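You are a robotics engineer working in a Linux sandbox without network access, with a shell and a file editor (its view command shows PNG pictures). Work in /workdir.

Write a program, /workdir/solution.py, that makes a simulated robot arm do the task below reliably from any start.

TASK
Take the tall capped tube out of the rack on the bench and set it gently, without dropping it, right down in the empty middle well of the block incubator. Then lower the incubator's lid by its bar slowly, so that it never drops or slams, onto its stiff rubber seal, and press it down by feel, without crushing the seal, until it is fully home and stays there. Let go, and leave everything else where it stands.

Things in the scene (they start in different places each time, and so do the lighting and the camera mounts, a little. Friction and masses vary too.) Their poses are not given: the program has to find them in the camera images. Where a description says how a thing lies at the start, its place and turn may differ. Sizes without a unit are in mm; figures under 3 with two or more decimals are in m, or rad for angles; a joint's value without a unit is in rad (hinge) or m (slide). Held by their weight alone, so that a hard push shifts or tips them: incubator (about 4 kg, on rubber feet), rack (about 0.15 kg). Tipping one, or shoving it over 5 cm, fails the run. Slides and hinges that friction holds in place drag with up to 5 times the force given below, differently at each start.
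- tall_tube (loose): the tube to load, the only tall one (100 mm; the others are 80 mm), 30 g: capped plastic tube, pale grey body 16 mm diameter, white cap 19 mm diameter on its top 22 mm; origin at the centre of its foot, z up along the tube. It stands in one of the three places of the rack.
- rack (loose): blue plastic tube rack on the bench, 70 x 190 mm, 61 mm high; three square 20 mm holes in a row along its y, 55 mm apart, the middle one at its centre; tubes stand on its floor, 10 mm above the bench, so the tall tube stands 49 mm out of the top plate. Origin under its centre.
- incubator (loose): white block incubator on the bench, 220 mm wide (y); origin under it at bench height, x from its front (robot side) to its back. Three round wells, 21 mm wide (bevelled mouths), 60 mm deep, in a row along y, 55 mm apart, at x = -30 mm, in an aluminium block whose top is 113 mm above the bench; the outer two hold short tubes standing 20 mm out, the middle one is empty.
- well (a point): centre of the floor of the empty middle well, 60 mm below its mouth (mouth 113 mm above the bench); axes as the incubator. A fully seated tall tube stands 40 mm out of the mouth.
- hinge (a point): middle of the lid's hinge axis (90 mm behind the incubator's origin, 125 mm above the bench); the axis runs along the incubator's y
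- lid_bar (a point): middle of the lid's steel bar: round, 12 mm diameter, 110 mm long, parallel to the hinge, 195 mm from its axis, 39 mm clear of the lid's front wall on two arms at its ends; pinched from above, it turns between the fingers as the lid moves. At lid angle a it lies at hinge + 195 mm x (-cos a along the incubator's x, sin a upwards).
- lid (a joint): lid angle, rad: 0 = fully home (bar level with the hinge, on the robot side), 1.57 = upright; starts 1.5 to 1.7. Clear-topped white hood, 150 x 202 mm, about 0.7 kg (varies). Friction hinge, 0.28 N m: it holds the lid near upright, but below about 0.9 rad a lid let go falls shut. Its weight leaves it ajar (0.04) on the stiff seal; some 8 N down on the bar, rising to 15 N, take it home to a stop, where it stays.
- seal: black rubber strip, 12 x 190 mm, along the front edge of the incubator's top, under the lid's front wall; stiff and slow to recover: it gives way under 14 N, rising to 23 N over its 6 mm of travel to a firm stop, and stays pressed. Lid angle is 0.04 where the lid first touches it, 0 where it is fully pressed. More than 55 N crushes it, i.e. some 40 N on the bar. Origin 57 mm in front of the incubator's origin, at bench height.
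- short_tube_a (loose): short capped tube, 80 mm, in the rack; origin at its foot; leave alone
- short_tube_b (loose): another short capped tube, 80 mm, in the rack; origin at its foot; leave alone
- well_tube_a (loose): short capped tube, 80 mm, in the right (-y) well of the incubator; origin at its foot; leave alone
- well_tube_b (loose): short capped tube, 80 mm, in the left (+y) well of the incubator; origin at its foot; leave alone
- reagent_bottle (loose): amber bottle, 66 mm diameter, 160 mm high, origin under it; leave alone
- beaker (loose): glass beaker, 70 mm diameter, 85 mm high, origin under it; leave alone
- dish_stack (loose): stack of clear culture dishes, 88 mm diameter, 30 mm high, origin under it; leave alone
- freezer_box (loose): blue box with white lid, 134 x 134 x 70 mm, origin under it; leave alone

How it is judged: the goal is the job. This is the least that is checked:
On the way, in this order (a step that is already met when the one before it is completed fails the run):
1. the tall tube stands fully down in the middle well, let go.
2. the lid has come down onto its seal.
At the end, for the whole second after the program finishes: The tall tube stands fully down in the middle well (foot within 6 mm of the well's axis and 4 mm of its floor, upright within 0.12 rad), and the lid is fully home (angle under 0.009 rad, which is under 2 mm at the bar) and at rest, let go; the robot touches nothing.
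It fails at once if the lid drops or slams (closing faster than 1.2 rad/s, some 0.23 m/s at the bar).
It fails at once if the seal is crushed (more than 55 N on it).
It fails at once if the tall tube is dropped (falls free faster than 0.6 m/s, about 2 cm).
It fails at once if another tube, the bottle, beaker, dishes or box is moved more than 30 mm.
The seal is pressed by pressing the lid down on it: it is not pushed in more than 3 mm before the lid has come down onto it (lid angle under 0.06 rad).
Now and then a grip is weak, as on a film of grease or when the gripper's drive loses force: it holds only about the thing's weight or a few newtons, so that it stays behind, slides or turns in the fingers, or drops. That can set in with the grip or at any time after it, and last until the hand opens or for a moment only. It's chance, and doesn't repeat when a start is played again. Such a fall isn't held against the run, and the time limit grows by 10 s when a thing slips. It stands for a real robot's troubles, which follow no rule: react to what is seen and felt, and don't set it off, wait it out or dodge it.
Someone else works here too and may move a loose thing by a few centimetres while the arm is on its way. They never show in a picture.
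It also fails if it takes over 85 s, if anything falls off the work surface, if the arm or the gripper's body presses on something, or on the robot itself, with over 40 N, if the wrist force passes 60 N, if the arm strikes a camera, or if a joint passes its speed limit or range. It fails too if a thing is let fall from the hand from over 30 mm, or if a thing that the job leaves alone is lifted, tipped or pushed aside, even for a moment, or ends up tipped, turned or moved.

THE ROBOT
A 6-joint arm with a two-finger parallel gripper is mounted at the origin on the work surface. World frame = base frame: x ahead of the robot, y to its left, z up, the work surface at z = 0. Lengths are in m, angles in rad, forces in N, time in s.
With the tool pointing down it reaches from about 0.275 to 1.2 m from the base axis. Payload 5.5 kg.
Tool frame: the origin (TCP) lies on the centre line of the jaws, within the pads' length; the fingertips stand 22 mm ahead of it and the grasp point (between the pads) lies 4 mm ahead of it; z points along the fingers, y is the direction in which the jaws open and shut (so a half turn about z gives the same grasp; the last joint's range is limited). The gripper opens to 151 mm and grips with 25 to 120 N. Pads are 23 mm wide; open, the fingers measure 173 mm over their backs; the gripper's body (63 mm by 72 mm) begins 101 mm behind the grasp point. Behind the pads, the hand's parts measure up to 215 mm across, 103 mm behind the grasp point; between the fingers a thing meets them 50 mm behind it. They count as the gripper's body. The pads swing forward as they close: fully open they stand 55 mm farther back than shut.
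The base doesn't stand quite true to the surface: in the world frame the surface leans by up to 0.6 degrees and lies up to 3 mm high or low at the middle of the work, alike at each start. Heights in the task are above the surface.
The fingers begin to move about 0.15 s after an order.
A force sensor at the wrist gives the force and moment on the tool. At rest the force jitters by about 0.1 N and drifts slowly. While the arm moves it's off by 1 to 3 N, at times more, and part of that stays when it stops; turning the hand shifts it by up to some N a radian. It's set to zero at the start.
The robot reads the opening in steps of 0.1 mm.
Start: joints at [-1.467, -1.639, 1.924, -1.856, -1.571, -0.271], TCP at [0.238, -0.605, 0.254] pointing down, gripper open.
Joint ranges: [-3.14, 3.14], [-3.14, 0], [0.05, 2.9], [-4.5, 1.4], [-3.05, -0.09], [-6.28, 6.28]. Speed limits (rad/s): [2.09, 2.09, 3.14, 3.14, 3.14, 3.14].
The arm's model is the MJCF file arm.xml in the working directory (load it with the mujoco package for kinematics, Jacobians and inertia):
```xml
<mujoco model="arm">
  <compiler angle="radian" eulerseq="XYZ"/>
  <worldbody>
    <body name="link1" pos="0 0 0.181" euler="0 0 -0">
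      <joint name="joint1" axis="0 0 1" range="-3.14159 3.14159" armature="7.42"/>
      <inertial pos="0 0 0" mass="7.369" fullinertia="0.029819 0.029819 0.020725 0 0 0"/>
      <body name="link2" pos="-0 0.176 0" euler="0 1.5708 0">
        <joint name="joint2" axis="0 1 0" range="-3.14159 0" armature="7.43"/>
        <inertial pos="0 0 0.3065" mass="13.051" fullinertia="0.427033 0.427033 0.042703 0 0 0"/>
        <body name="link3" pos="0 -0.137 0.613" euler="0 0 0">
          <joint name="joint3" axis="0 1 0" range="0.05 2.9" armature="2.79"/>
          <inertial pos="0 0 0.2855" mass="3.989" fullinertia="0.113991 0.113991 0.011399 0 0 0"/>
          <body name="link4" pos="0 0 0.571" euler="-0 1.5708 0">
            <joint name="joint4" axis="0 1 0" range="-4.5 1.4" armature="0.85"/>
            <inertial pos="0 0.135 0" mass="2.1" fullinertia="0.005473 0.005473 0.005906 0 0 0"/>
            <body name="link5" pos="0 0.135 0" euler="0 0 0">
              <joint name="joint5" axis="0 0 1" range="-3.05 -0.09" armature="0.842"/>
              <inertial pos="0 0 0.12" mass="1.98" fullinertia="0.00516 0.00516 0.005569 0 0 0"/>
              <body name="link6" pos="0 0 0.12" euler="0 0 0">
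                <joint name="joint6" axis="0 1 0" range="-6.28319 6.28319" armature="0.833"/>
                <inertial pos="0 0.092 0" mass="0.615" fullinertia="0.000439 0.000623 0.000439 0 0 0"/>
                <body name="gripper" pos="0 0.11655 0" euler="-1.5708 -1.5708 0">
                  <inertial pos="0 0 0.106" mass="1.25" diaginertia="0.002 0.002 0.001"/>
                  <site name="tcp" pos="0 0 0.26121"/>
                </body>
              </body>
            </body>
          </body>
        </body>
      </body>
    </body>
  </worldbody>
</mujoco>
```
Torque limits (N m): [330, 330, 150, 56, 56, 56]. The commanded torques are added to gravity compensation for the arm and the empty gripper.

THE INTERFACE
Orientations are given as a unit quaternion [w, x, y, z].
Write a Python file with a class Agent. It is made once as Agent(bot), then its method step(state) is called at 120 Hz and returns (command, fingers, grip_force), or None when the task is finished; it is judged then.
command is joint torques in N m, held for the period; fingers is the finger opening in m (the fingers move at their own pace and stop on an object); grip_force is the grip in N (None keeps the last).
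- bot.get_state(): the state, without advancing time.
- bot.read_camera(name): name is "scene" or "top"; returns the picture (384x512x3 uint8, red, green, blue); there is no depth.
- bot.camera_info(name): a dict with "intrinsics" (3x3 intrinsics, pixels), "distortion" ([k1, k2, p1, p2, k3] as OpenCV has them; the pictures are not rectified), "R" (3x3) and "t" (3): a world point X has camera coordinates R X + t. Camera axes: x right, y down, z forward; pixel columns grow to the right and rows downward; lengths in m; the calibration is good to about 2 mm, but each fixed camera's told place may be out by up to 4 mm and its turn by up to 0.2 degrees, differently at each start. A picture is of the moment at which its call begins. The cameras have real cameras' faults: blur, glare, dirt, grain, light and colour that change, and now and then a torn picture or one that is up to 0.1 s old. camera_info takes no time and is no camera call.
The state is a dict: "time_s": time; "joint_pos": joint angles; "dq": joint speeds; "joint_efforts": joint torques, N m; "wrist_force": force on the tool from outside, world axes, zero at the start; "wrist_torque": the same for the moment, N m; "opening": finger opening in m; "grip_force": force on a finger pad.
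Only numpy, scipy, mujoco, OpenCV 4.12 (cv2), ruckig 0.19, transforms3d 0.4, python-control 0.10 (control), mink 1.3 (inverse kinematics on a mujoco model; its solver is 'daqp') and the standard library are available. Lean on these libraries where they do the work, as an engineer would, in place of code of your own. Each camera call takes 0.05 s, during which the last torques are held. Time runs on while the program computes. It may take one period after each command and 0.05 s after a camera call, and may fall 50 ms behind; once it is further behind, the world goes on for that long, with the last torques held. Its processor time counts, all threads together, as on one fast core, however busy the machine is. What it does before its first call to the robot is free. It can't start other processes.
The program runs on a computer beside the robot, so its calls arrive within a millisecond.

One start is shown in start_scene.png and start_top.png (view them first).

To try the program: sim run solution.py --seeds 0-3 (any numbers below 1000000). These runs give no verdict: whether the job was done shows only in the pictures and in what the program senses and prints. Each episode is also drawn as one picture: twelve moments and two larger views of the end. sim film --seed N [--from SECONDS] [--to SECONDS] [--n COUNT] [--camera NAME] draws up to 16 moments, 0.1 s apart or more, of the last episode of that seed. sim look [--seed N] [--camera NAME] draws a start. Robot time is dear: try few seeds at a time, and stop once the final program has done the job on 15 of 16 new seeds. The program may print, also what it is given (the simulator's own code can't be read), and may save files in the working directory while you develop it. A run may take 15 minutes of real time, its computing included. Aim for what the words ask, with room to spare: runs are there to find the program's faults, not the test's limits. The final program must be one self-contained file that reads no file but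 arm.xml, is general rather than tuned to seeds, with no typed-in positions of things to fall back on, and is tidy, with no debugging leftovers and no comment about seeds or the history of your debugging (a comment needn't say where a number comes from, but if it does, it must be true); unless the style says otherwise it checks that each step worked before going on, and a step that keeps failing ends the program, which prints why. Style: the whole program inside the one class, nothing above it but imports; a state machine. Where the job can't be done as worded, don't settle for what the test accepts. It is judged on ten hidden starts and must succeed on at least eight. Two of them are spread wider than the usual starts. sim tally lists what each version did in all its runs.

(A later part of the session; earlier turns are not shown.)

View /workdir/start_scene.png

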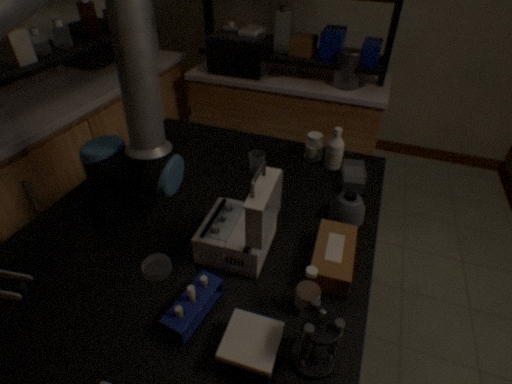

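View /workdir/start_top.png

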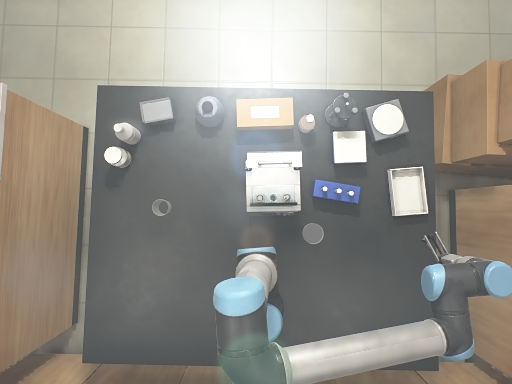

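```bash
cd /workdir; cat > solution.py <<'E'
import cv2
import mujoco
import numpy as np
from ruckig import InputParameter, OutputParameter, Result, Ruckig, Synchronization
from scipy.spatial.transform import Rotation


class Agent:
    """Loads the tall tube into the incubator's middle well and closes the lid.

    A state machine: every `_state_*` method is a generator that yields once per control
    period and returns the name of the next state. Things are found by fitting their edges
    in the pictures; the cameras' mounting errors are taken out by touching the incubator.

    A hand pose is (x, y, z, yaw, pitch) of the TCP. At zero yaw and pitch the fingers point
    down and the jaws move along y. A thing's pose is (x, y, z, yaw) of its origin.
    """

    DT = 1 / 120
    CAMERAS = ("scene", "top")
    MAX_VISITS = 4              # a state entered more often than this ends the program

    # Arm and hand
    BANDWIDTH = 25.0            # rad/s
    TORQUE_LIMIT = np.array([330, 330, 150, 56, 56, 56])
    TIP = 0.022                 # fingertips ahead of the TCP
    TIP_HALF = (0.0115, 0.011)  # half size of the shut fingertips, across and along the jaws
    TOUCH_SPEED = 0.008
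    TOUCH_FORCE = 2.0

    # Tube and rack
    TUBE_LENGTH = 0.100
    SHORT_LENGTH = 0.080
    CAP_DIAMETER = 0.019
    GRIP_HEIGHT = 0.091         # TCP above the foot of the held tube
    RACK_HALF = (0.035, 0.095)
    RACK_TOP = 0.061
    RACK_FLOOR = 0.010
    SLOTS = (-0.055, 0.0, 0.055)

    # Incubator, in its own frame
    FRONT, BACK, SIDE, DECK, SKIRT = -0.084, 0.127, 0.110, 0.113, 0.009
    WELL_X, WELL_DEPTH = -0.030, 0.060
    SEAL_X, SEAL_HALF, SEAL_TOP = -0.057, (0.006, 0.095), 0.119
    HINGE_X, HINGE_Z = 0.090, 0.125
    LID_LENGTH, LID_SIDE, LID_RIM, LID_ROOF = 0.150, 0.101, -0.005, 0.048
    BAR_REACH, BAR_RADIUS = 0.195, 0.006
    AJAR, HOME = 0.04, 0.009
    PRESS_FORCE = 26.0

    def __init__(self, bot):
        cv2.setNumThreads(1)
        self.model = mujoco.MjModel.from_xml_path("arm.xml")
        self.model.opt.gravity[:] = 0   # the robot compensates gravity itself
        self.data = mujoco.MjData(self.model)
        self.bot = bot
        self.cameras = {name: bot.camera_info(name) for name in self.CAMERAS}
        self.sensed = bot.get_state()

        self.q_ref = np.array(self.sensed["joint_pos"])
        self.dq_ref = np.zeros(6)
        self.integral = np.zeros(6)
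        self.mean_torque = np.zeros(6)
        self.coasting = False
        self.tcp, axes, _ = self._kinematics(self.q_ref)
        self.park = np.r_[self.tcp, np.arctan2(axes[1, 0], axes[0, 0]), 0]
        self.planner = Ruckig(5, self.DT)
        self.plan, self.planned = InputParameter(5), OutputParameter(5)
        self.plan.synchronization = Synchronization.Phase
        self.plan.current_position = self.park
        self._aim(self.park)
        self.mobility = np.zeros((3, 3))    # m/s with which the hand gives way to 1 N
        self.given = np.zeros(3)            # how far it has given way
        self.raw_force = np.zeros(3)
        self.force_zero = np.zeros(3)
        self.fingers, self.grip = self.sensed["opening"], 40.0

        self.first_pictures = {}
        self.first_seen = {}    # thing -> camera -> pose at the survey
        self.seen = {}          # thing -> latest pose according to the scene camera
        self.bias = {}          # thing -> true pose less the scene camera's
        self.slot = None
        self.lid_angle = None

        self.visits = {}
        self.trouble = ""
        self._enter("survey")

    # ------------------------------------------------------------------ state machine

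    def step(self, state):
        self.sensed = state
        self.tcp = self._kinematics(state["joint_pos"])[0]
        self.raw_force += 0.5 * (state["wrist_force"] - self.raw_force)
        self.coasting = False
        while True:
            try:
                next(self.activity)
                return self._control(), self.fingers, self.grip
            except StopIteration as end:
                if end.value is None:
                    return None
                self._enter(end.value)

    def _enter(self, name):
        self.visits[name] = self.visits.get(name, 0) + 1
        if self.visits[name] > self.MAX_VISITS:
            self.trouble = f"'{name}' keeps failing: {self.trouble}"
            name = "failed"
        self.state = name
        self.activity = getattr(self, "_state_" + name)()

    def _because(self, trouble, next_state):
        """Notes why a step did not work, on the way to the state that deals with it."""
        self.trouble = trouble
        print(f"{self.sensed['time_s']:.1f} s, {self.state}: {trouble}")
        return next_state

    def _state_survey(self):
        """Find the rack and the incubator in both cameras, with the arm out of the way."""
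        yield from self._travel(self.park)
        for camera in self.CAMERAS:
            self.first_pictures[camera] = yield from self._photograph(camera, 5)
        for thing in ("incubator", "rack"):
            poses = yield from self._find(thing, self.first_pictures)
            if poses is None:
                return self._because(f"cannot find the {thing}", "survey")
            self.first_seen[thing] = poses
            self.seen[thing] = poses["scene"]
            self.bias[thing] = self._triangulate(thing, 0.0) - poses["scene"]
        return "register"

    def _state_register(self):
        """Touch the incubator's deck, side and front, and correct the cameras by that."""
        self.fingers = 0.0
        side = -np.sign(self._local("incubator", self._pose("rack")[:3])[1])
        level = self.DECK + self.TIP
        spot = (self.FRONT + 0.004, side * (self.SIDE - 0.002))
        yield from self._travel(self._hand("incubator", (*spot, level + 0.04)))
        if (yield from self._track("incubator")) is None:
            return self._because("lost sight of the incubator", "survey")

        flank, nose = side * (self.SIDE + self.TIP_HALF[1]), self.FRONT - self.TIP_HALF[0]
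        touches = (((*spot, level), (0, 0, -1), 0.008),
                   ((self.WELL_X, flank, level - 0.009), (0, -side, 0), 0.014),
                   ((nose, 0, level - 0.009), (1, 0, 0), 0.012))
        corner = (nose - 0.014, flank + side * 0.014, level + 0.005)
        detours = ([], [(spot[0], *corner[1:])], [corner])
        for (point, direction, margin), detour in zip(touches, detours):
            for waypoint in detour:
                yield from self._move(self._hand("incubator", waypoint))
            error = yield from self._touch(point, direction, margin)
            if error is None:
                return self._because("the incubator is not where it was seen", "survey")
            self.bias["incubator"][:3] += error
        yield from self._move(self._hand("incubator", (nose - 0.01, 0, level + 0.05)))

        touched = self.seen["incubator"]
        yield from self._track("incubator")
        if not np.array_equal(touched, self.seen["incubator"]):
            return self._because("the incubator moved while it was measured", "register")
        self._correct_rack()
        return "pick"

    def _state_pick(self):
        """Grip the tall tube by its cap and draw it out of the rack."""
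        hover = self.RACK_FLOOR + self.TUBE_LENGTH + self.TIP + 0.035
        self.fingers, self.grip = 0.042, 40.0
        yield from self._travel(self._hand("rack", (0, self.slot or 0, hover)))
        for _ in range(self.MAX_VISITS):
            picture = yield from self._track("rack")
            if picture is None:
                return self._because("lost sight of the rack", "survey")
            self.slot = self._tall_slot(picture)
            if self.slot is None:
                return self._because("no tall tube in the rack", "search")
            above = self._hand("rack", (0, self.slot, hover))
            if np.linalg.norm(above[:3] - self.tcp) < 0.002:
                break
            yield from self._move(above)

        grasp = self._hand("rack", (0, self.slot, self.RACK_FLOOR + self.GRIP_HEIGHT))
        yield from self._tare()
        if (yield from self._move(grasp, 0.06, stop_force=4.0)):
            return self._because("met something on the way down to the tube", "pick")
        yield from self._set_fingers(0.0)
        if not self._holds(self.CAP_DIAMETER):
            yield from self._set_fingers(0.042)
            return self._because("the fingers missed the cap", "pick")
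        clear = self._hand("rack", (0, self.slot, self.RACK_TOP + self.GRIP_HEIGHT + 0.01))
        yield from self._move(clear, 0.07)
        if not self._holds(self.CAP_DIAMETER):
            return self._because("the tube stayed behind", "pick")
        return "carry"

    def _state_carry(self):
        """Bring the tube over the well, high enough for one that has slid in the fingers."""
        above = self._over_well(0.045)
        yield from self._travel(above, height=above[2], speed=0.3)
        if not self._holds(self.CAP_DIAMETER):
            return self._because("lost the tube on the way", "search")
        if (yield from self._track("incubator")) is None:
            return self._because("lost sight of the incubator", "carry")
        yield from self._move(self._over_well(0.045))
        return "insert"

    def _state_insert(self):
        """Lower the tube until it is felt to stand on the well's floor, and let go."""
        yield from self._tare()
        self.mobility = np.diag([0.0015, 0.0015, 0])
        for height, speed in ((0.005, 0.04), (-0.008, 0.012), (0.005 - self.WELL_DEPTH, 0.04),
                              (-0.005 - self.WELL_DEPTH, self.TOUCH_SPEED)):
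            if (yield from self._move(self._over_well(height), speed, 3.0, along=(0, 0, -1))):
                break
        self._stiffen()
        if self._holds(self.CAP_DIAMETER) and self.tcp[2] > self._over_well(-0.02)[2]:
            return self._because("the tube caught on the well's mouth", "carry")
        yield from self._set_fingers(0.036)
        return "check_tube"

    def _state_check_tube(self):
        """Feel for the top of the cap: its height tells whether the tube is right down."""
        top = np.array([self.WELL_X, 0, self.DECK - self.WELL_DEPTH + self.TUBE_LENGTH + self.TIP])
        yield from self._move(self._hand("incubator", top + (0, 0, 0.015)), 0.12)
        yield from self._set_fingers(0.0)
        error = yield from self._touch(top, (0, 0, -1), 0.004)
        if error is None or abs(error[2]) > 0.003:
            return self._because("the tube does not stand in the well", "search")
        return "grip_bar"

    def _state_search(self):
        yield
        return "failed"

    def _state_grip_bar(self):
        """Pinch the lid's bar from above."""
        safe = self._at_bar(np.pi / 2)[2] + self.TIP + 0.03
        yield from self._rise(safe)
        self.fingers, self.grip = 0.05, 25.0
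        picture = yield from self._track("incubator")
        if picture is None:
            return self._because("lost sight of the incubator", "grip_bar")
        self.lid_angle = self._measure_lid(picture)
        if self.lid_angle < 0.15:
            return "press"
        grasp = self._at_bar(self.lid_angle)
        yield from self._travel(grasp + (0, 0, 0.04, 0, 0), height=safe)
        yield from self._tare()
        if (yield from self._move(grasp, 0.06, stop_force=5.0)):
            return self._because("met something on the way down to the bar", "grip_bar")
        across = self._turn(self._pose("incubator")[3])[:, 0]
        self.mobility = 0.002 * np.outer(across, across)
        yield from self._set_fingers(0.0)
        self._stiffen()
        if not self._holds(2 * self.BAR_RADIUS):
            yield from self._set_fingers(0.05)
            return self._because("the fingers missed the bar", "grip_bar")
        reach = self.HINGE_X - self._local("incubator", self.tcp)[0]
        self.lid_angle = np.arccos(np.clip(reach / self.BAR_REACH, -1, 1))
        return "lower_lid"

    def _state_lower_lid(self):
        """Lead the bar round the hinge until the seal is felt to carry the lid, and let go."""
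        start, end = self.lid_angle, self.AJAR + 0.03
        ticks = int(max(1.0, abs(start - end) / 0.3) / self.DT)
        turn = self._turn(self._pose("incubator")[3])
        for phase in np.linspace(0, np.pi, ticks):
            self.lid_angle = end + (start - end) * (1 + np.cos(phase)) / 2
            tangent = turn @ (np.sin(self.lid_angle), 0, np.cos(self.lid_angle))
            self.mobility = 0.0006 * (np.eye(3) - np.outer(tangent, tangent))
            self._place(self._at_bar(self.lid_angle))
            yield
            if np.linalg.norm(self._force()) > 25 or self.sensed["opening"] < self.BAR_RADIUS:
                self._stiffen()
                yield from self._set_fingers(0.02)
                return self._because("the lid jammed or its bar slipped away", "grip_bar")
        yield from self._tare()
        yield from self._move(self._at_bar(0.0), 0.012, stop_force=6.0, along=(0, 0, -1))
        self._stiffen()
        yield from self._set_fingers(0.018)
        yield from self._rise(self.tcp[2] + 0.08, 0.12)
        return "press"

    def _state_press(self):
        """Press on the bar with the shut fingertips until it stops, then feel that it stays."""
        top = np.array([self.HINGE_X - self.BAR_REACH, 0, self.HINGE_Z + self.BAR_RADIUS + self.TIP])
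        self.fingers, self.grip = 0.0, 40.0
        above = self._hand("incubator", top + (0, 0, 0.055))
        yield from self._travel(above, height=above[2])
        picture = yield from self._track("incubator")
        if picture is None:
            return self._because("lost sight of the incubator", "press")
        self.lid_angle = self._measure_lid(picture)
        if self.lid_angle > 0.2:
            return self._because("the lid is still open", "grip_bar")

        gap = self.BAR_REACH * max(self.lid_angle, self.AJAR) + 0.006
        yield from self._tare()
        yield from self._move(self._hand("incubator", top + (0, 0, gap)), 0.06, stop_force=5.0)
        beyond = self._hand("incubator", top - (0, 0, 0.005))
        yield from self._move(beyond, self.TOUCH_SPEED, stop_force=12.0)
        stopped = yield from self._move(beyond, 0.004, stop_force=self.PRESS_FORCE)
        yield from self._wait(0.3)
        yield from self._move(self._hand("incubator", top + (0, 0, 0.004)), 0.015)
        error = yield from self._touch(top, (0, 0, -1), 0.004)
        if not stopped or error is None or error[2] > 0.7 * self.HOME * self.BAR_REACH:
            return self._because("the lid did not stay home", "press")
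        return "finish"

    def _state_finish(self):
        yield from self._rise(self.tcp[2] + 0.08)
        print(f"Done after {self.sensed['time_s']:.1f} s: tube seated, lid home.")

    def _state_failed(self):
        self._stiffen()
        yield from self._wait(0.3)
        print("Giving up:", self.trouble)

    # ------------------------------------------------------------------ frames

    @staticmethod
    def _turn(yaw):
        cos, sin = np.cos(yaw), np.sin(yaw)
        return np.array([[cos, -sin, 0], [sin, cos, 0], [0, 0, 1]])

    def _world(self, pose, points):
        return np.asarray(points) @ self._turn(pose[3]).T + pose[:3]

    def _pose(self, thing):
        return self.seen[thing] + self.bias[thing]

    def _local(self, thing, point):
        pose = self._pose(thing)
        return (point - pose[:3]) @ self._turn(pose[3])

    def _hand(self, thing, point, yaw=0.0, pitch=0.0):
        """The hand pose at a point and yaw given in a thing's frame."""
        pose = self._pose(thing)
        return np.r_[self._world(pose, point), pose[3] + yaw, pitch]

    def _over_well(self, height):
        """The hand pose that holds the tube's foot this far above the well's mouth."""
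        return self._hand("incubator", (self.WELL_X, 0, self.DECK + self.GRIP_HEIGHT + height))

    def _lid_point(self, angle, reach, y, rise):
        cos, sin = np.cos(angle), np.sin(angle)
        return (self.HINGE_X - reach * cos + rise * sin, y, self.HINGE_Z + reach * sin + rise * cos)

    def _at_bar(self, angle):
        bar = self._lid_point(angle, self.BAR_REACH, 0, 0)
        return self._hand("incubator", np.add(bar, (0, 0, 0.005)), -np.pi / 2)

    # ------------------------------------------------------------------ actions

    def _wait(self, seconds):
        for _ in range(round(seconds / self.DT)):
            yield

    def _force(self):
        return self.raw_force - self.force_zero

    def _tare(self):
        yield from self._wait(0.05)
        readings = []
        for _ in range(10):
            readings.append(self.sensed["wrist_force"])
            yield
        self.force_zero = np.mean(readings, axis=0)

    def _holds(self, width):
        return abs(self.sensed["opening"] - width) < 0.004

    def _set_fingers(self, opening):
        """Orders an opening and waits until the fingers have come to rest."""
        self.fingers = opening
        yield from self._wait(0.25)
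        for _ in range(20):
            before = self.sensed["opening"]
            yield from self._wait(0.08)
            if abs(self.sensed["opening"] - before) < 0.00025:
                break

    def _move(self, goal, speed=0.4, stop_force=None, along=None):
        """Moves in a straight line. Returns True if a force (against `along`) stopped it."""
        self._aim(goal, speed)
        while not self.arrived:
            yield
            force = self._force()
            load = np.linalg.norm(force) if along is None else -force @ along
            if stop_force is not None and load > stop_force:
                self._halt()
                return True
        return False

    def _rise(self, height, speed=0.4):
        goal = np.array(self.plan.current_position)
        goal[2] = max(goal[2], height)
        yield from self._move(goal, speed)

    def _travel(self, goal, height=0.21, speed=0.4):
        """Goes up, across above the things on the bench, and down to the goal."""
        if np.linalg.norm(goal[:2] - self.tcp[:2]) > 0.01 or abs(goal[3] - self.plan.current_position[3]) > 0.1:
            yield from self._rise(height, speed)
            yield from self._move(np.r_[goal[:2], max(height, goal[2]), goal[3:]], speed)
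        yield from self._move(goal, speed)

    def _touch(self, point, direction, margin):
        """Feels for contact within a margin of a TCP position in the incubator's frame.

        Returns the world offset from the expected to the felt contact, or None.
        """
        expected = self._hand("incubator", point)
        along = self._turn(expected[3]) @ direction
        stroke = np.r_[along, 0, 0]
        yield from self._tare()
        if (yield from self._move(expected - margin * stroke, 0.15, stop_force=10.0)):
            return None
        yield from self._tare()
        felt = yield from self._move(expected + margin * stroke, self.TOUCH_SPEED, self.TOUCH_FORCE, along)
        depth = (self.tcp - expected[:3]) @ along
        yield from self._move(expected + (depth - 0.004) * stroke)
        return depth * along if felt else None

    # ------------------------------------------------------------------ arm control

    def _aim(self, goal, speed=0.4):
        self.plan.target_position = goal
        self.plan.max_velocity = [speed] * 3 + [1.6, 1.0]
        self.plan.max_acceleration = [1.2] * 3 + [5.0, 3.0]
        self.plan.max_jerk = [10.0] * 3 + [30.0, 20.0]
        self.arrived = False

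    def _place(self, pose):
        """Sets the reference directly, for a path that is smooth already."""
        self.plan.current_velocity = np.clip((pose - self.plan.current_position) / self.DT, -0.15, 0.15)
        self.plan.current_position = pose
        self.arrived = True

    def _halt(self):
        self.plan.current_velocity = self.plan.current_acceleration = [0.0] * 5
        self.arrived = True

    def _stiffen(self):
        """Stops, and stays wherever the hand has given way to."""
        self.plan.current_position = np.r_[self.given, 0, 0] + self.plan.current_position
        self.mobility, self.given = np.zeros((3, 3)), np.zeros(3)
        self._halt()

    def _kinematics(self, q):
        self.data.qpos[:] = q
        mujoco.mj_kinematics(self.model, self.data)
        mujoco.mj_comPos(self.model, self.data)
        jacobian = np.zeros((6, 6))
        mujoco.mj_jacSite(self.model, self.data, jacobian[:3], jacobian[3:], 0)
        return self.data.site_xpos[0].copy(), self.data.site_xmat[0].reshape(3, 3).copy(), jacobian

    def _control(self):
        """Computed-torque tracking of the reference, which gives way to force by `mobility`."""
        if self.coasting:
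            return self.mean_torque
        if not self.arrived:
            self.arrived = self.planner.update(self.plan, self.planned) == Result.Finished
            self.planned.pass_to_input(self.plan)
        force = self._force()
        self.given += self.mobility @ (force - np.clip(force, -0.6, 0.6)) * self.DT

        pose, rate = np.array(self.plan.current_position), self.plan.current_velocity
        wanted = Rotation.from_euler("xyz", (np.pi, pose[4], pose[3])).as_matrix()
        for _ in range(2):
            position, axes, jacobian = self._kinematics(self.q_ref)
            twist = np.r_[pose[:3] + self.given - position, cv2.Rodrigues(wanted @ axes.T)[0].ravel()]
            self.q_ref += np.linalg.solve(jacobian, twist)
        dq = np.linalg.solve(jacobian, np.r_[rate[:3], self._turn(pose[3]) @ (0, rate[4], rate[3])])
        ddq = np.clip((dq - self.dq_ref) / self.DT, -8, 8)
        self.dq_ref = dq

        error = self.q_ref - self.sensed["joint_pos"]
        self.integral = np.clip(self.integral + 4 * error * self.DT, -0.01, 0.01)
        self.data.qpos[:], self.data.qvel[:] = self.sensed["joint_pos"], dq
        self.data.qacc[:] = (ddq + self.BANDWIDTH ** 2 * (error + self.integral)
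                             + 1.7 * self.BANDWIDTH * (dq - self.sensed["dq"]))
        mujoco.mj_inverse(self.model, self.data)
        torque = np.clip(self.data.qfrc_inverse, -self.TORQUE_LIMIT, self.TORQUE_LIMIT)
        if not dq.any():
            self.mean_torque = self.mean_torque + 0.0 * (torque - self.mean_torque)
        return torque

    def _coast(self):
        """Settles the arm, then leaves it a torque that is safe to hold through a long call."""
        yield from self._wait(0.035)
        self.coasting = True
        yield

    # ------------------------------------------------------------------ vision

    def _photograph(self, camera, count=3):
        """Several pictures merged by their median, which drops torn ones and grain."""
        yield from self._wait(0.1)
        frames = []
        for _ in range(count):
            yield from self._coast()
            frames.append(self.bot.read_camera(camera))
        for done in range(count):
            for i in range(count - 1 - done):
                frames[i:i + 2] = np.minimum(*frames[i:i + 2]), np.maximum(*frames[i:i + 2])
        return np.mean(frames[1:-1], axis=0, dtype=np.float32)

    def _eye(self, camera):
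        return -self.cameras[camera]["R"].T @ self.cameras[camera]["t"]

    def _project(self, camera, points):
        info = self.cameras[camera]
        local = np.asarray(points) @ info["R"].T + info["t"]
        flat = local[..., :2] / local[..., 2:]
        r2 = flat[..., :1] ** 2 + flat[..., 1:] ** 2
        k1, k2, _, _, k3 = info["distortion"]
        flat *= 1 + r2 * (k1 + r2 * (k2 + r2 * k3))
        return (flat * np.diag(info["intrinsics"])[:2] + info["intrinsics"][:2, 2]).astype(np.float32)

    @staticmethod
    def _sample(image, pixels):
        return cv2.remap(image, pixels, None, cv2.INTER_LINEAR, borderMode=cv2.BORDER_REPLICATE)

    @staticmethod
    def _gradients(picture):
        """Channels: d/du of brightness and blueness, then d/dv of both."""
        mix = np.array([[0.33, 0.34, 0.33], [-0.7, 0, 0.7]])
        smooth = cv2.GaussianBlur(cv2.transform(picture, mix), (0, 0), 0.6)
        return np.dstack([cv2.Scharr(smooth, -1, 1, 0), cv2.Scharr(smooth, -1, 0, 1)])

    def _edges(self, thing, camera, pose):
        """The edges of a thing that a camera sees, as pairs of points in the thing's frame."""
        near_x, near_y, _ = np.sign((self._eye(camera) - pose[:3]) @ self._turn(pose[3]))
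        if thing == "rack":
            x, y, z = near_x * self.RACK_HALF[0], near_y * self.RACK_HALF[1], self.RACK_TOP
            lines = [[(x, y, z), (x, -y, z), (-x, -y, z), (-x, y, z), (x, y, z)]]
            if camera == "scene":
                lines += [[(-x, y, z), (-x, y, 0), (x, y, 0)]]
        else:
            front, back, y, z = self.FRONT, self.BACK, near_y * self.SIDE, self.DECK
            x0, x1 = self.SEAL_X - self.SEAL_HALF[0], self.SEAL_X + self.SEAL_HALF[0]
            end, top = self.SEAL_HALF[1], self.SEAL_TOP
            if camera == "scene":
                lines = [[(0.075, y, z), (front, y, z), (front, -y, z), (-0.02, -y, z)],
                         [(front, y, z), (front, y, self.SKIRT), (back, y, self.SKIRT), (back, y, z)],
                         [(x0, -end, top), (x0, end, top)], [(x1, -end, z), (x1, end, z)]]
            else:
                lines = [[(0.07, y, z), (front, y, z), (front, -y, z), (0.07, -y, z)],
                         [(x0, -end, top), (x0, end, top), (x1, end, top), (x1, -end, top), (x0, -end, top)]]
        return np.array([pair for line in lines for pair in zip(line, line[1:])])

    def _edge_scores(self, camera, gradients, edges, shifts):
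        """How well world edges lie on the picture's edges, for each of some shifts in x and y."""
        along = np.linspace(0.08, 0.92, 12)[:, None]
        points = edges[:, :1] * (1 - along) + edges[:, 1:] * along
        pixels = self._project(camera, points)
        slopes = [(self._project(camera, points + nudge) - pixels).ravel() / 0.01
                  for nudge in ((0.01, 0, 0), (0, 0.01, 0))]
        shifted = np.float32(shifts) @ np.array(slopes) + pixels.ravel()
        samples = self._sample(gradients, shifted.reshape(len(shifts), -1, 2))
        means = cv2.resize(samples, (len(edges), len(shifts)), interpolation=cv2.INTER_AREA)
        run = pixels[:, -1] - pixels[:, 0]
        flux = means[..., :2] * run[:, 1:] - means[..., 2:] * run[:, :1]
        return np.sqrt(np.hypot(flux[..., 0], flux[..., 1])).sum(axis=1)

    def _fit(self, thing, camera, gradients, pose, reach, swing):
        """Coarse-to-fine search for the best pose near a guess. Returns it and its contrast."""
        edges = self._edges(thing, camera, pose)
        typical = None
        for reach, step, swing, turn in ((reach, 0.003, swing, 0.04), (0.004, 0.001, 0.036, 0.012),
                                         (0.0012, 0.0003, 0.009, 0.003)):
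            offsets = np.arange(-round(reach / step), round(reach / step) + 1) * step
            shifts = np.dstack(np.meshgrid(offsets, offsets)).reshape(-1, 2)
            yaws = np.arange(-round(swing / turn), round(swing / turn) + 1) * turn
            scores = np.array([
                self._edge_scores(camera, gradients, self._world(pose + (0, 0, 0, yaw), edges), shifts)
                for yaw in yaws])
            i, j = np.unravel_index(scores.argmax(), scores.shape)
            pose = pose + (*shifts[j], 0, yaws[i])
            typical = typical or np.median(scores) + 1e-6
        return pose, scores.max() / typical

    def _strips(self, camera, image, height, half, rim, yaws, count):
        """The best poses of a bright level rectangle, looked for all over the arm's work area."""
        cell = 0.005
        x, y = np.meshgrid(np.arange(0.15, 0.95, cell), np.arange(-0.75, 0.75, cell), indexing="ij")
        plan = self._sample(image, self._project(camera, np.dstack([x, y, np.full_like(x, height)])))
        size = 2 * int(np.hypot(half[0] + rim, half[1] + rim) / cell) + 1
        fine = (np.arange(3 * size) - (3 * size - 1) / 2) * cell / 3
        grid = np.dstack(np.meshgrid(fine, fine, indexing="ij"))
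        responses = []
        for yaw in yaws:
            beyond = np.abs(grid @ self._turn(yaw)[:2, :2]) - half
            beyond = np.maximum(beyond[..., 0], beyond[..., 1])
            inner, outer = beyond < 0, (beyond >= 0) & (beyond < rim)
            kernel = np.float32(inner / inner.sum() - outer / outer.sum()) * 9
            responses.append(cv2.filter2D(plan, -1, cv2.resize(kernel, (size, size), interpolation=cv2.INTER_AREA)))
        responses = np.array(responses)
        best = responses.max(axis=0)
        poses = []
        for _ in range(count):
            i, j = np.unravel_index(best.argmax(), best.shape)
            poses.append(np.array([x[i, j], y[i, j], 0, yaws[responses[:, i, j].argmax()]]))
            best[np.hypot(x - x[i, j], y - y[i, j]) < 0.08] = -np.inf
        return poses

    def _find(self, thing, pictures):
        """A thing's pose according to each camera, or None if they agree on no clear one."""
        guesses = []
        for camera, picture in pictures.items():
            yield from self._coast()
            if thing == "rack":
                blue = picture[..., 2] - picture[..., 0]
                guesses += self._strips(camera, blue, self.RACK_TOP, self.RACK_HALF, 0.02,
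                                        np.arange(-1.56, 1.56, 0.12), 2)
            else:
                dark = cv2.morphologyEx(picture[..., 1], cv2.MORPH_BLACKHAT, np.ones((7, 7)))
                seals = self._strips(camera, dark, self.SEAL_TOP, self.SEAL_HALF, 0.012,
                                     np.arange(-1.0, 1.01, 0.0625), 2)
                guesses += [np.r_[self._world(seal, (-self.SEAL_X, 0, 0)), seal[3]] for seal in seals]
        gradients = {camera: self._gradients(picture) for camera, picture in pictures.items()}
        found, best = None, 1.5
        for guess in guesses:
            yield from self._coast()
            top, top_contrast = self._fit(thing, "top", gradients["top"], guess, 0.04, 0.12)
            scene, scene_contrast = self._fit(thing, "scene", gradients["scene"], top, 0.033, 0.04)
            contrast = np.sqrt(top_contrast * scene_contrast)
            if contrast > best and abs(top[3] - scene[3]) < 0.05:
                found, best = {"top": top, "scene": scene}, contrast
        return found

    def _track(self, thing):
        """Looks whether a thing has been moved. Returns the picture, or None if it is not found."""
        picture = yield from self._photograph("scene")
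        yield from self._coast()
        pose, contrast = self._fit(thing, "scene", self._gradients(picture), self.seen[thing], 0.07, 0.32)
        yield from self._wait(0.05)
        if contrast < 1.5:
            return None
        change = pose - self.seen[thing]
        if np.linalg.norm(change[:2]) > 0.003 or abs(change[3]) > 0.03:
            print(f"The {thing} has been moved by {1000 * np.linalg.norm(change[:2]):.0f} mm.")
            self.seen[thing] = pose
        return picture

    def _landmark(self, thing):
        """The point of a thing that its edges pin down best."""
        return np.array((0, 0, self.RACK_TOP) if thing == "rack" else (self.WELL_X, 0, self.DECK))

    def _sight_line(self, thing, camera, pose):
        line = self._world(pose, self._landmark(thing)) - self._eye(camera)
        return line / np.linalg.norm(line)

    def _triangulate(self, thing, bench, corrections=None):
        """A thing's pose at the survey, from both cameras and the rough height of the bench."""
        poses, landmark = self.first_seen[thing], self._landmark(thing)
        weight = 0.5 if corrections else 2.0
        rows, values = [[(0, 0, weight)]], [[weight * (bench + landmark[2])]]
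        for camera, pose in poses.items():
            line = self._sight_line(thing, camera, pose)
            if corrections:
                line = corrections[camera].apply(line)
            rows.append(np.eye(3) - np.outer(line, line))
            values.append(rows[-1] @ self._eye(camera))
        point = np.linalg.lstsq(np.vstack(rows), np.concatenate(values), rcond=None)[0]
        yaw = np.mean([pose[3] for pose in poses.values()])
        return np.r_[point - self._turn(yaw) @ landmark, yaw]

    def _correct_rack(self):
        """Turns each camera so that it sees the incubator where it was felt, and redoes the rack."""
        poses = self.first_seen["incubator"]
        felt = poses["scene"] + self.bias["incubator"]
        corrections = {
            camera: Rotation.from_rotvec(np.cross(self._sight_line("incubator", camera, pose),
                                                  self._sight_line("incubator", camera, felt)))
            for camera, pose in poses.items()}
        self.bias["rack"] = self._triangulate("rack", felt[2], corrections) - self.first_seen["rack"]["scene"]

    def _tall_slot(self, picture):
        """The y of the rack's hole over which a cap shows at the tall tube's height, or None."""
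        red = np.log(picture[..., 0] + 8)
        spots = cv2.GaussianBlur(red, (0, 0), 1.5) - cv2.GaussianBlur(red, (0, 0), 4.0)
        play = np.linspace(-0.002, 0.002, 3)
        tops = [[(dx, slot + dy, self.RACK_FLOOR + self.TUBE_LENGTH) for dx in play for dy in play]
                for slot in self.SLOTS]
        scores = self._sample(spots, self._project("scene", self._world(self.seen["rack"], tops))).max(axis=1)
        self.dbg = scores
        _, second, first = np.sort(scores)
        return self.SLOTS[scores.argmax()] if first - second > 0.05 else None

    def _measure_lid(self, picture):
        """The lid angle at which the lid's outline fits the scene picture best."""
        pose, gradients = self.seen["incubator"], self._gradients(picture)
        y = self.LID_SIDE * np.sign(self._local("incubator", self._eye("scene"))[1])
        length, rim, roof = self.LID_LENGTH, self.LID_RIM, self.LID_ROOF
        outline = (((0.02, y, rim), (length, y, rim)), ((0, y, roof), (length, y, roof)),
                   ((length, y, rim), (length, y, roof)), ((length, y, roof), (length, -y, roof)),
                   ((0.03, -y, roof), (length, -y, roof)))
        angles = np.arange(0, 1.85, 0.01)
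        edges = np.moveaxis(np.broadcast_arrays(*self._lid_point(angles[:, None, None],
                                                                 *np.moveaxis(outline, 2, 0))), 0, 3)
        scores = [self._edge_scores("scene", gradients, self._world(pose, lid), [(0, 0)])[0] for lid in edges]
        return angles[np.argmax(scores)]
E
cat > offl.py <<'E'
import pickle,numpy as np,time,cv2,sys,glob
from solution import Agent
np.set_printoptions(suppress=True,precision=3,linewidth=200)
class Bot:
    def __init__(s,f): s.info,s.im=pickle.load(open(f,'rb')); s.k=0
    def camera_info(s,c): return s.info[c]
    def read_camera(s,c): s.k+=1; return s.im[c][s.k%len(s.im[c])]
    def get_state(s): return dict(time_s=0,joint_pos=np.array([-1.467,-1.639,1.924,-1.856,-1.571,-.271]),opening=.15)
def run(g):
    try:
        while 1: next(g)
    except StopIteration as e: return e.value
class A(Agent):
    def _fit(s,*a):
        r=super()._fit(*a); s.c.append(round(float(r[1]),2)); return r
if __name__=='__main__':
  T=[]
  for i in range(12):
    a=A(Bot(f'data/s{i}.pkl')); P={c:run(a._photograph(c,5)) for c in a.CAMERAS}
    for th in ('incubator','rack'):
        a.c=[]; t=time.process_time(); f=run(a._find(th,P)); t1=time.process_time()-t
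        a.first_seen[th]=f; a.seen[th]=f['scene']; a.bias[th]=np.zeros(4); t=time.process_time(); p=run(a._track(th)); t2=time.process_time()-t; t=time.process_time()
        x=a._measure_lid(p) if th!='rack' else (a._tall_slot(p),getattr(a,'dbg',0))
        print(i,th[:4],f['top'],((f['scene']-f['top'])*1e3).round(1),a.c,'%.2f %.2f %.2f'%(t1,t2,time.process_time()-t),x)
        for c in a.CAMERAS:
            u=a._project(c,a._world(f[c],a._edges(th,c,f[c]))); o=(u.mean((0,1))-40).astype(int); im=cv2.getRectSubPix(P[c],(80,80),tuple(o+39.5))[...,::-1]; im=cv2.resize(im/im.max()*255,(240,240),interpolation=cv2.INTER_CUBIC).clip(0,255).astype('uint8')
            for e in ((u-o+.5)*3-.5)*16: cv2.line(im,tuple(e[0].astype(int)),tuple(e[1].astype(int)),(0,255,0),1,cv2.LINE_AA,4)
            T.append(im)
  cv2.imwrite('m.png',np.vstack([np.hstack(T[j*8:j*8+8]) for j in range(6)]))
E
python offl.py
```

View /workdir/m.png

```text
0 incu [ 0.518  0.128  0.    -0.113] [-7.7 -1.6  0.   3. ] [2.83, 1.73, 2.0, 1.88, 2.81, 1.73, 2.16, 1.85, 2.61] 0.32 0.05 0.02 1.6300000000000001
0 rack [ 0.523 -0.317  0.     0.086] [-4.4 -3.3  0.   0. ] [2.97, 2.0, 2.15, 1.74, 2.82, 2.0, 1.75, 3.37, 2.52] 0.21 0.04 0.00 (0.055, array([0.1  , 0.11 , 0.341], dtype=float32))
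1 incu [0.45  0.284 0.    0.203] [  5.7 -12.7   0.   -3. ] [2.59, 1.93, 1.55, 1.32, 2.56, 1.93, 2.02, 2.0, 2.89] 0.26 0.05 0.02 1.59
1 rack [ 0.394 -0.211  0.    -0.102] [  6.7 -13.    0.    9. ] [2.1, 2.19, 2.07, 2.13, 2.71, 2.24, 1.6, 2.95, 2.82] 0.23 0.05 0.00 (0.0, array([ 0.065,  0.436, -0.114], dtype=float32))
2 incu [ 0.572  0.145  0.    -0.088] [-4.7 -1.3  0.  12. ] [2.79, 1.94, 2.12, 1.96, 2.77, 1.94, 2.05, 2.07, 2.95] 0.27 0.06 0.02 1.49
2 rack [ 0.555 -0.266  0.    -0.175] [-4.7 -3.7  0.   9. ] [2.6, 2.05, 1.95, 1.84, 2.61, 2.05, 1.8, 1.9, 2.41] 0.23 0.04 0.00 (-0.055, array([0.601, 0.087, 0.071], dtype=float32))
3 incu [0.488 0.156 0.    0.088] [  2.7  -3.7   0.  -34. ] [2.78, 1.84, 2.1, 1.91, 2.77, 1.84, 2.14, 1.91, 3.09] 0.26 0.05 0.02 1.61
3 rack [ 0.446 -0.379  0.    -0.305] [ 2.7  0.7  0.  -3. ] [3.05, 2.05, 2.35, 1.64, 2.39, 2.05, 1.79, 2.39, 2.71] 0.23 0.04 0.00 (0.0, array([0.054, 0.622, 0.035], dtype=float32))
4 incu [ 0.484  0.19   0.    -0.1  ] [-1.   2.3  0.   3. ] [2.6, 1.91, 2.31, 1.4, 2.56, 1.92, 1.9, 2.29, 3.07] 0.26 0.05 0.02 1.59
The rack has been moved by 79 mm.
4 rack [ 0.109 -0.785  0.     0.165] [-37.   38.2   0.    3. ] [2.95, 2.14, 1.52, 1.55, 2.95, 2.14, 1.71, 53551076.0, 2.03] 0.23 0.04 0.00 (None, array([-0.027, -0.024, -0.005], dtype=float32))
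5 incu [ 0.54   0.27   0.    -0.016] [-0.7 -4.3  0.  -6. ] [2.52, 1.84, 2.31, 1.82, 2.52, 1.84, 1.82, 1.25, 2.59] 0.27 0.05 0.02 1.48
5 rack [ 0.525 -0.326  0.    -0.157] [ 5.  -6.3  0.   3. ] [2.47, 2.16, 1.83, 1.99, 2.48, 2.16, 2.56, 1.81, 2.53] 0.23 0.04 0.00 (0.0, array([ 0.099,  0.54 , -0.008], dtype=float32))
6 incu [0.533 0.096 0.    0.012] [ 3.  -0.7  0.  -6. ] [2.82, 1.99, 2.04, 2.32, 2.81, 1.99, 2.03, 2.32, 3.08] 0.29 0.06 0.02 1.56
6 rack [ 0.454 -0.333  0.    -0.181] [ 3.7  1.3  0.  12. ] [2.97, 2.24, 1.97, 1.9, 3.03, 2.24, 1.63, 3.14, 2.9] 0.23 0.05 0.00 (-0.055, array([0.434, 0.042, 0.065], dtype=float32))
7 incu [ 0.514  0.096  0.    -0.035] [  2.3  -1.    0.  -28. ] [2.73, 1.92, 2.19, 2.31, 2.74, 1.92, 2.16, 2.1, 2.9] 0.27 0.06 0.02 1.59
7 rack [ 0.494 -0.351  0.     0.035] [ 1.3  0.7  0.  12. ] [2.85, 1.96, 2.38, 1.79, 2.62, 1.96, 1.8, 2.06, 2.5] 0.23 0.05 0.00 (0.0, array([0.114, 0.684, 0.03 ], dtype=float32))
8 incu [0.578 0.097 0.    0.14 ] [ 8.  -9.3  0.   0. ] [2.88, 2.1, 2.21, 2.13, 2.7, 2.1, 2.05, 2.31, 2.98] 0.24 0.05 0.02 1.58
8 rack [ 0.542 -0.248  0.    -0.086] [ 9.  -5.3  0.   0. ] [2.64, 2.0, 1.86, 1.91, 2.33, 2.0, 1.8, 1.91, 2.32] 0.20 0.03 0.00 (0.0, array([ 0.005,  0.552, -0.024], dtype=float32))
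9 incu [ 0.582  0.082  0.    -0.032] [ -8.    0.3   0.  -15. ] [2.63, 1.86, 1.79, 1.5, 1.54, 1.75, 2.63, 1.86, 2.82] 0.23 0.05 0.02 1.6
9 rack [ 0.434 -0.299  0.    -0.357] [-4.7 -2.4  0.  -9. ] [2.18, 1.83, 1.88, 1.79, 2.73, 2.01, 1.92, 1.52, 2.41] 0.20 0.04 0.00 (-0.055, array([0.528, 0.011, 0.028], dtype=float32))
10 incu [ 0.537 -0.032  0.    -0.068] [ 3.7 -1.6  0.  -6. ] [2.81, 2.03, 2.14, 2.16, 2.78, 2.03, 2.16, 2.12, 2.93] 0.25 0.05 0.02 1.61
The rack has been moved by 78 mm.
10 rack [ 0.13  -0.746  0.     0.006] [-13.7  35.3   0.   22. ] [2.3, 2.07, 2.1, 2.12, 2.68, 2.15, 1.67, 4.87, 2.47] 0.21 0.04 0.00 (None, array([ 0.006, -0.007,  0.014], dtype=float32))
11 incu [ 0.531  0.026  0.    -0.1  ] [ 3.4 -7.   0.  -6. ] [2.87, 2.04, 3.13, 1.61, 2.85, 2.04, 2.13, 2.48, 3.21] 0.26 0.06 0.02 1.51
11 rack [ 0.353 -0.261  0.    -0.169] [ 3.7 -3.3  0.  -9. ] [2.52, 2.17, 1.65, 1.51, 2.41, 1.53, 1.85, 1.35, 2.66] 0.22 0.04 0.00 (-0.055, array([0.62 , 0.035, 0.047], dtype=float32))
```

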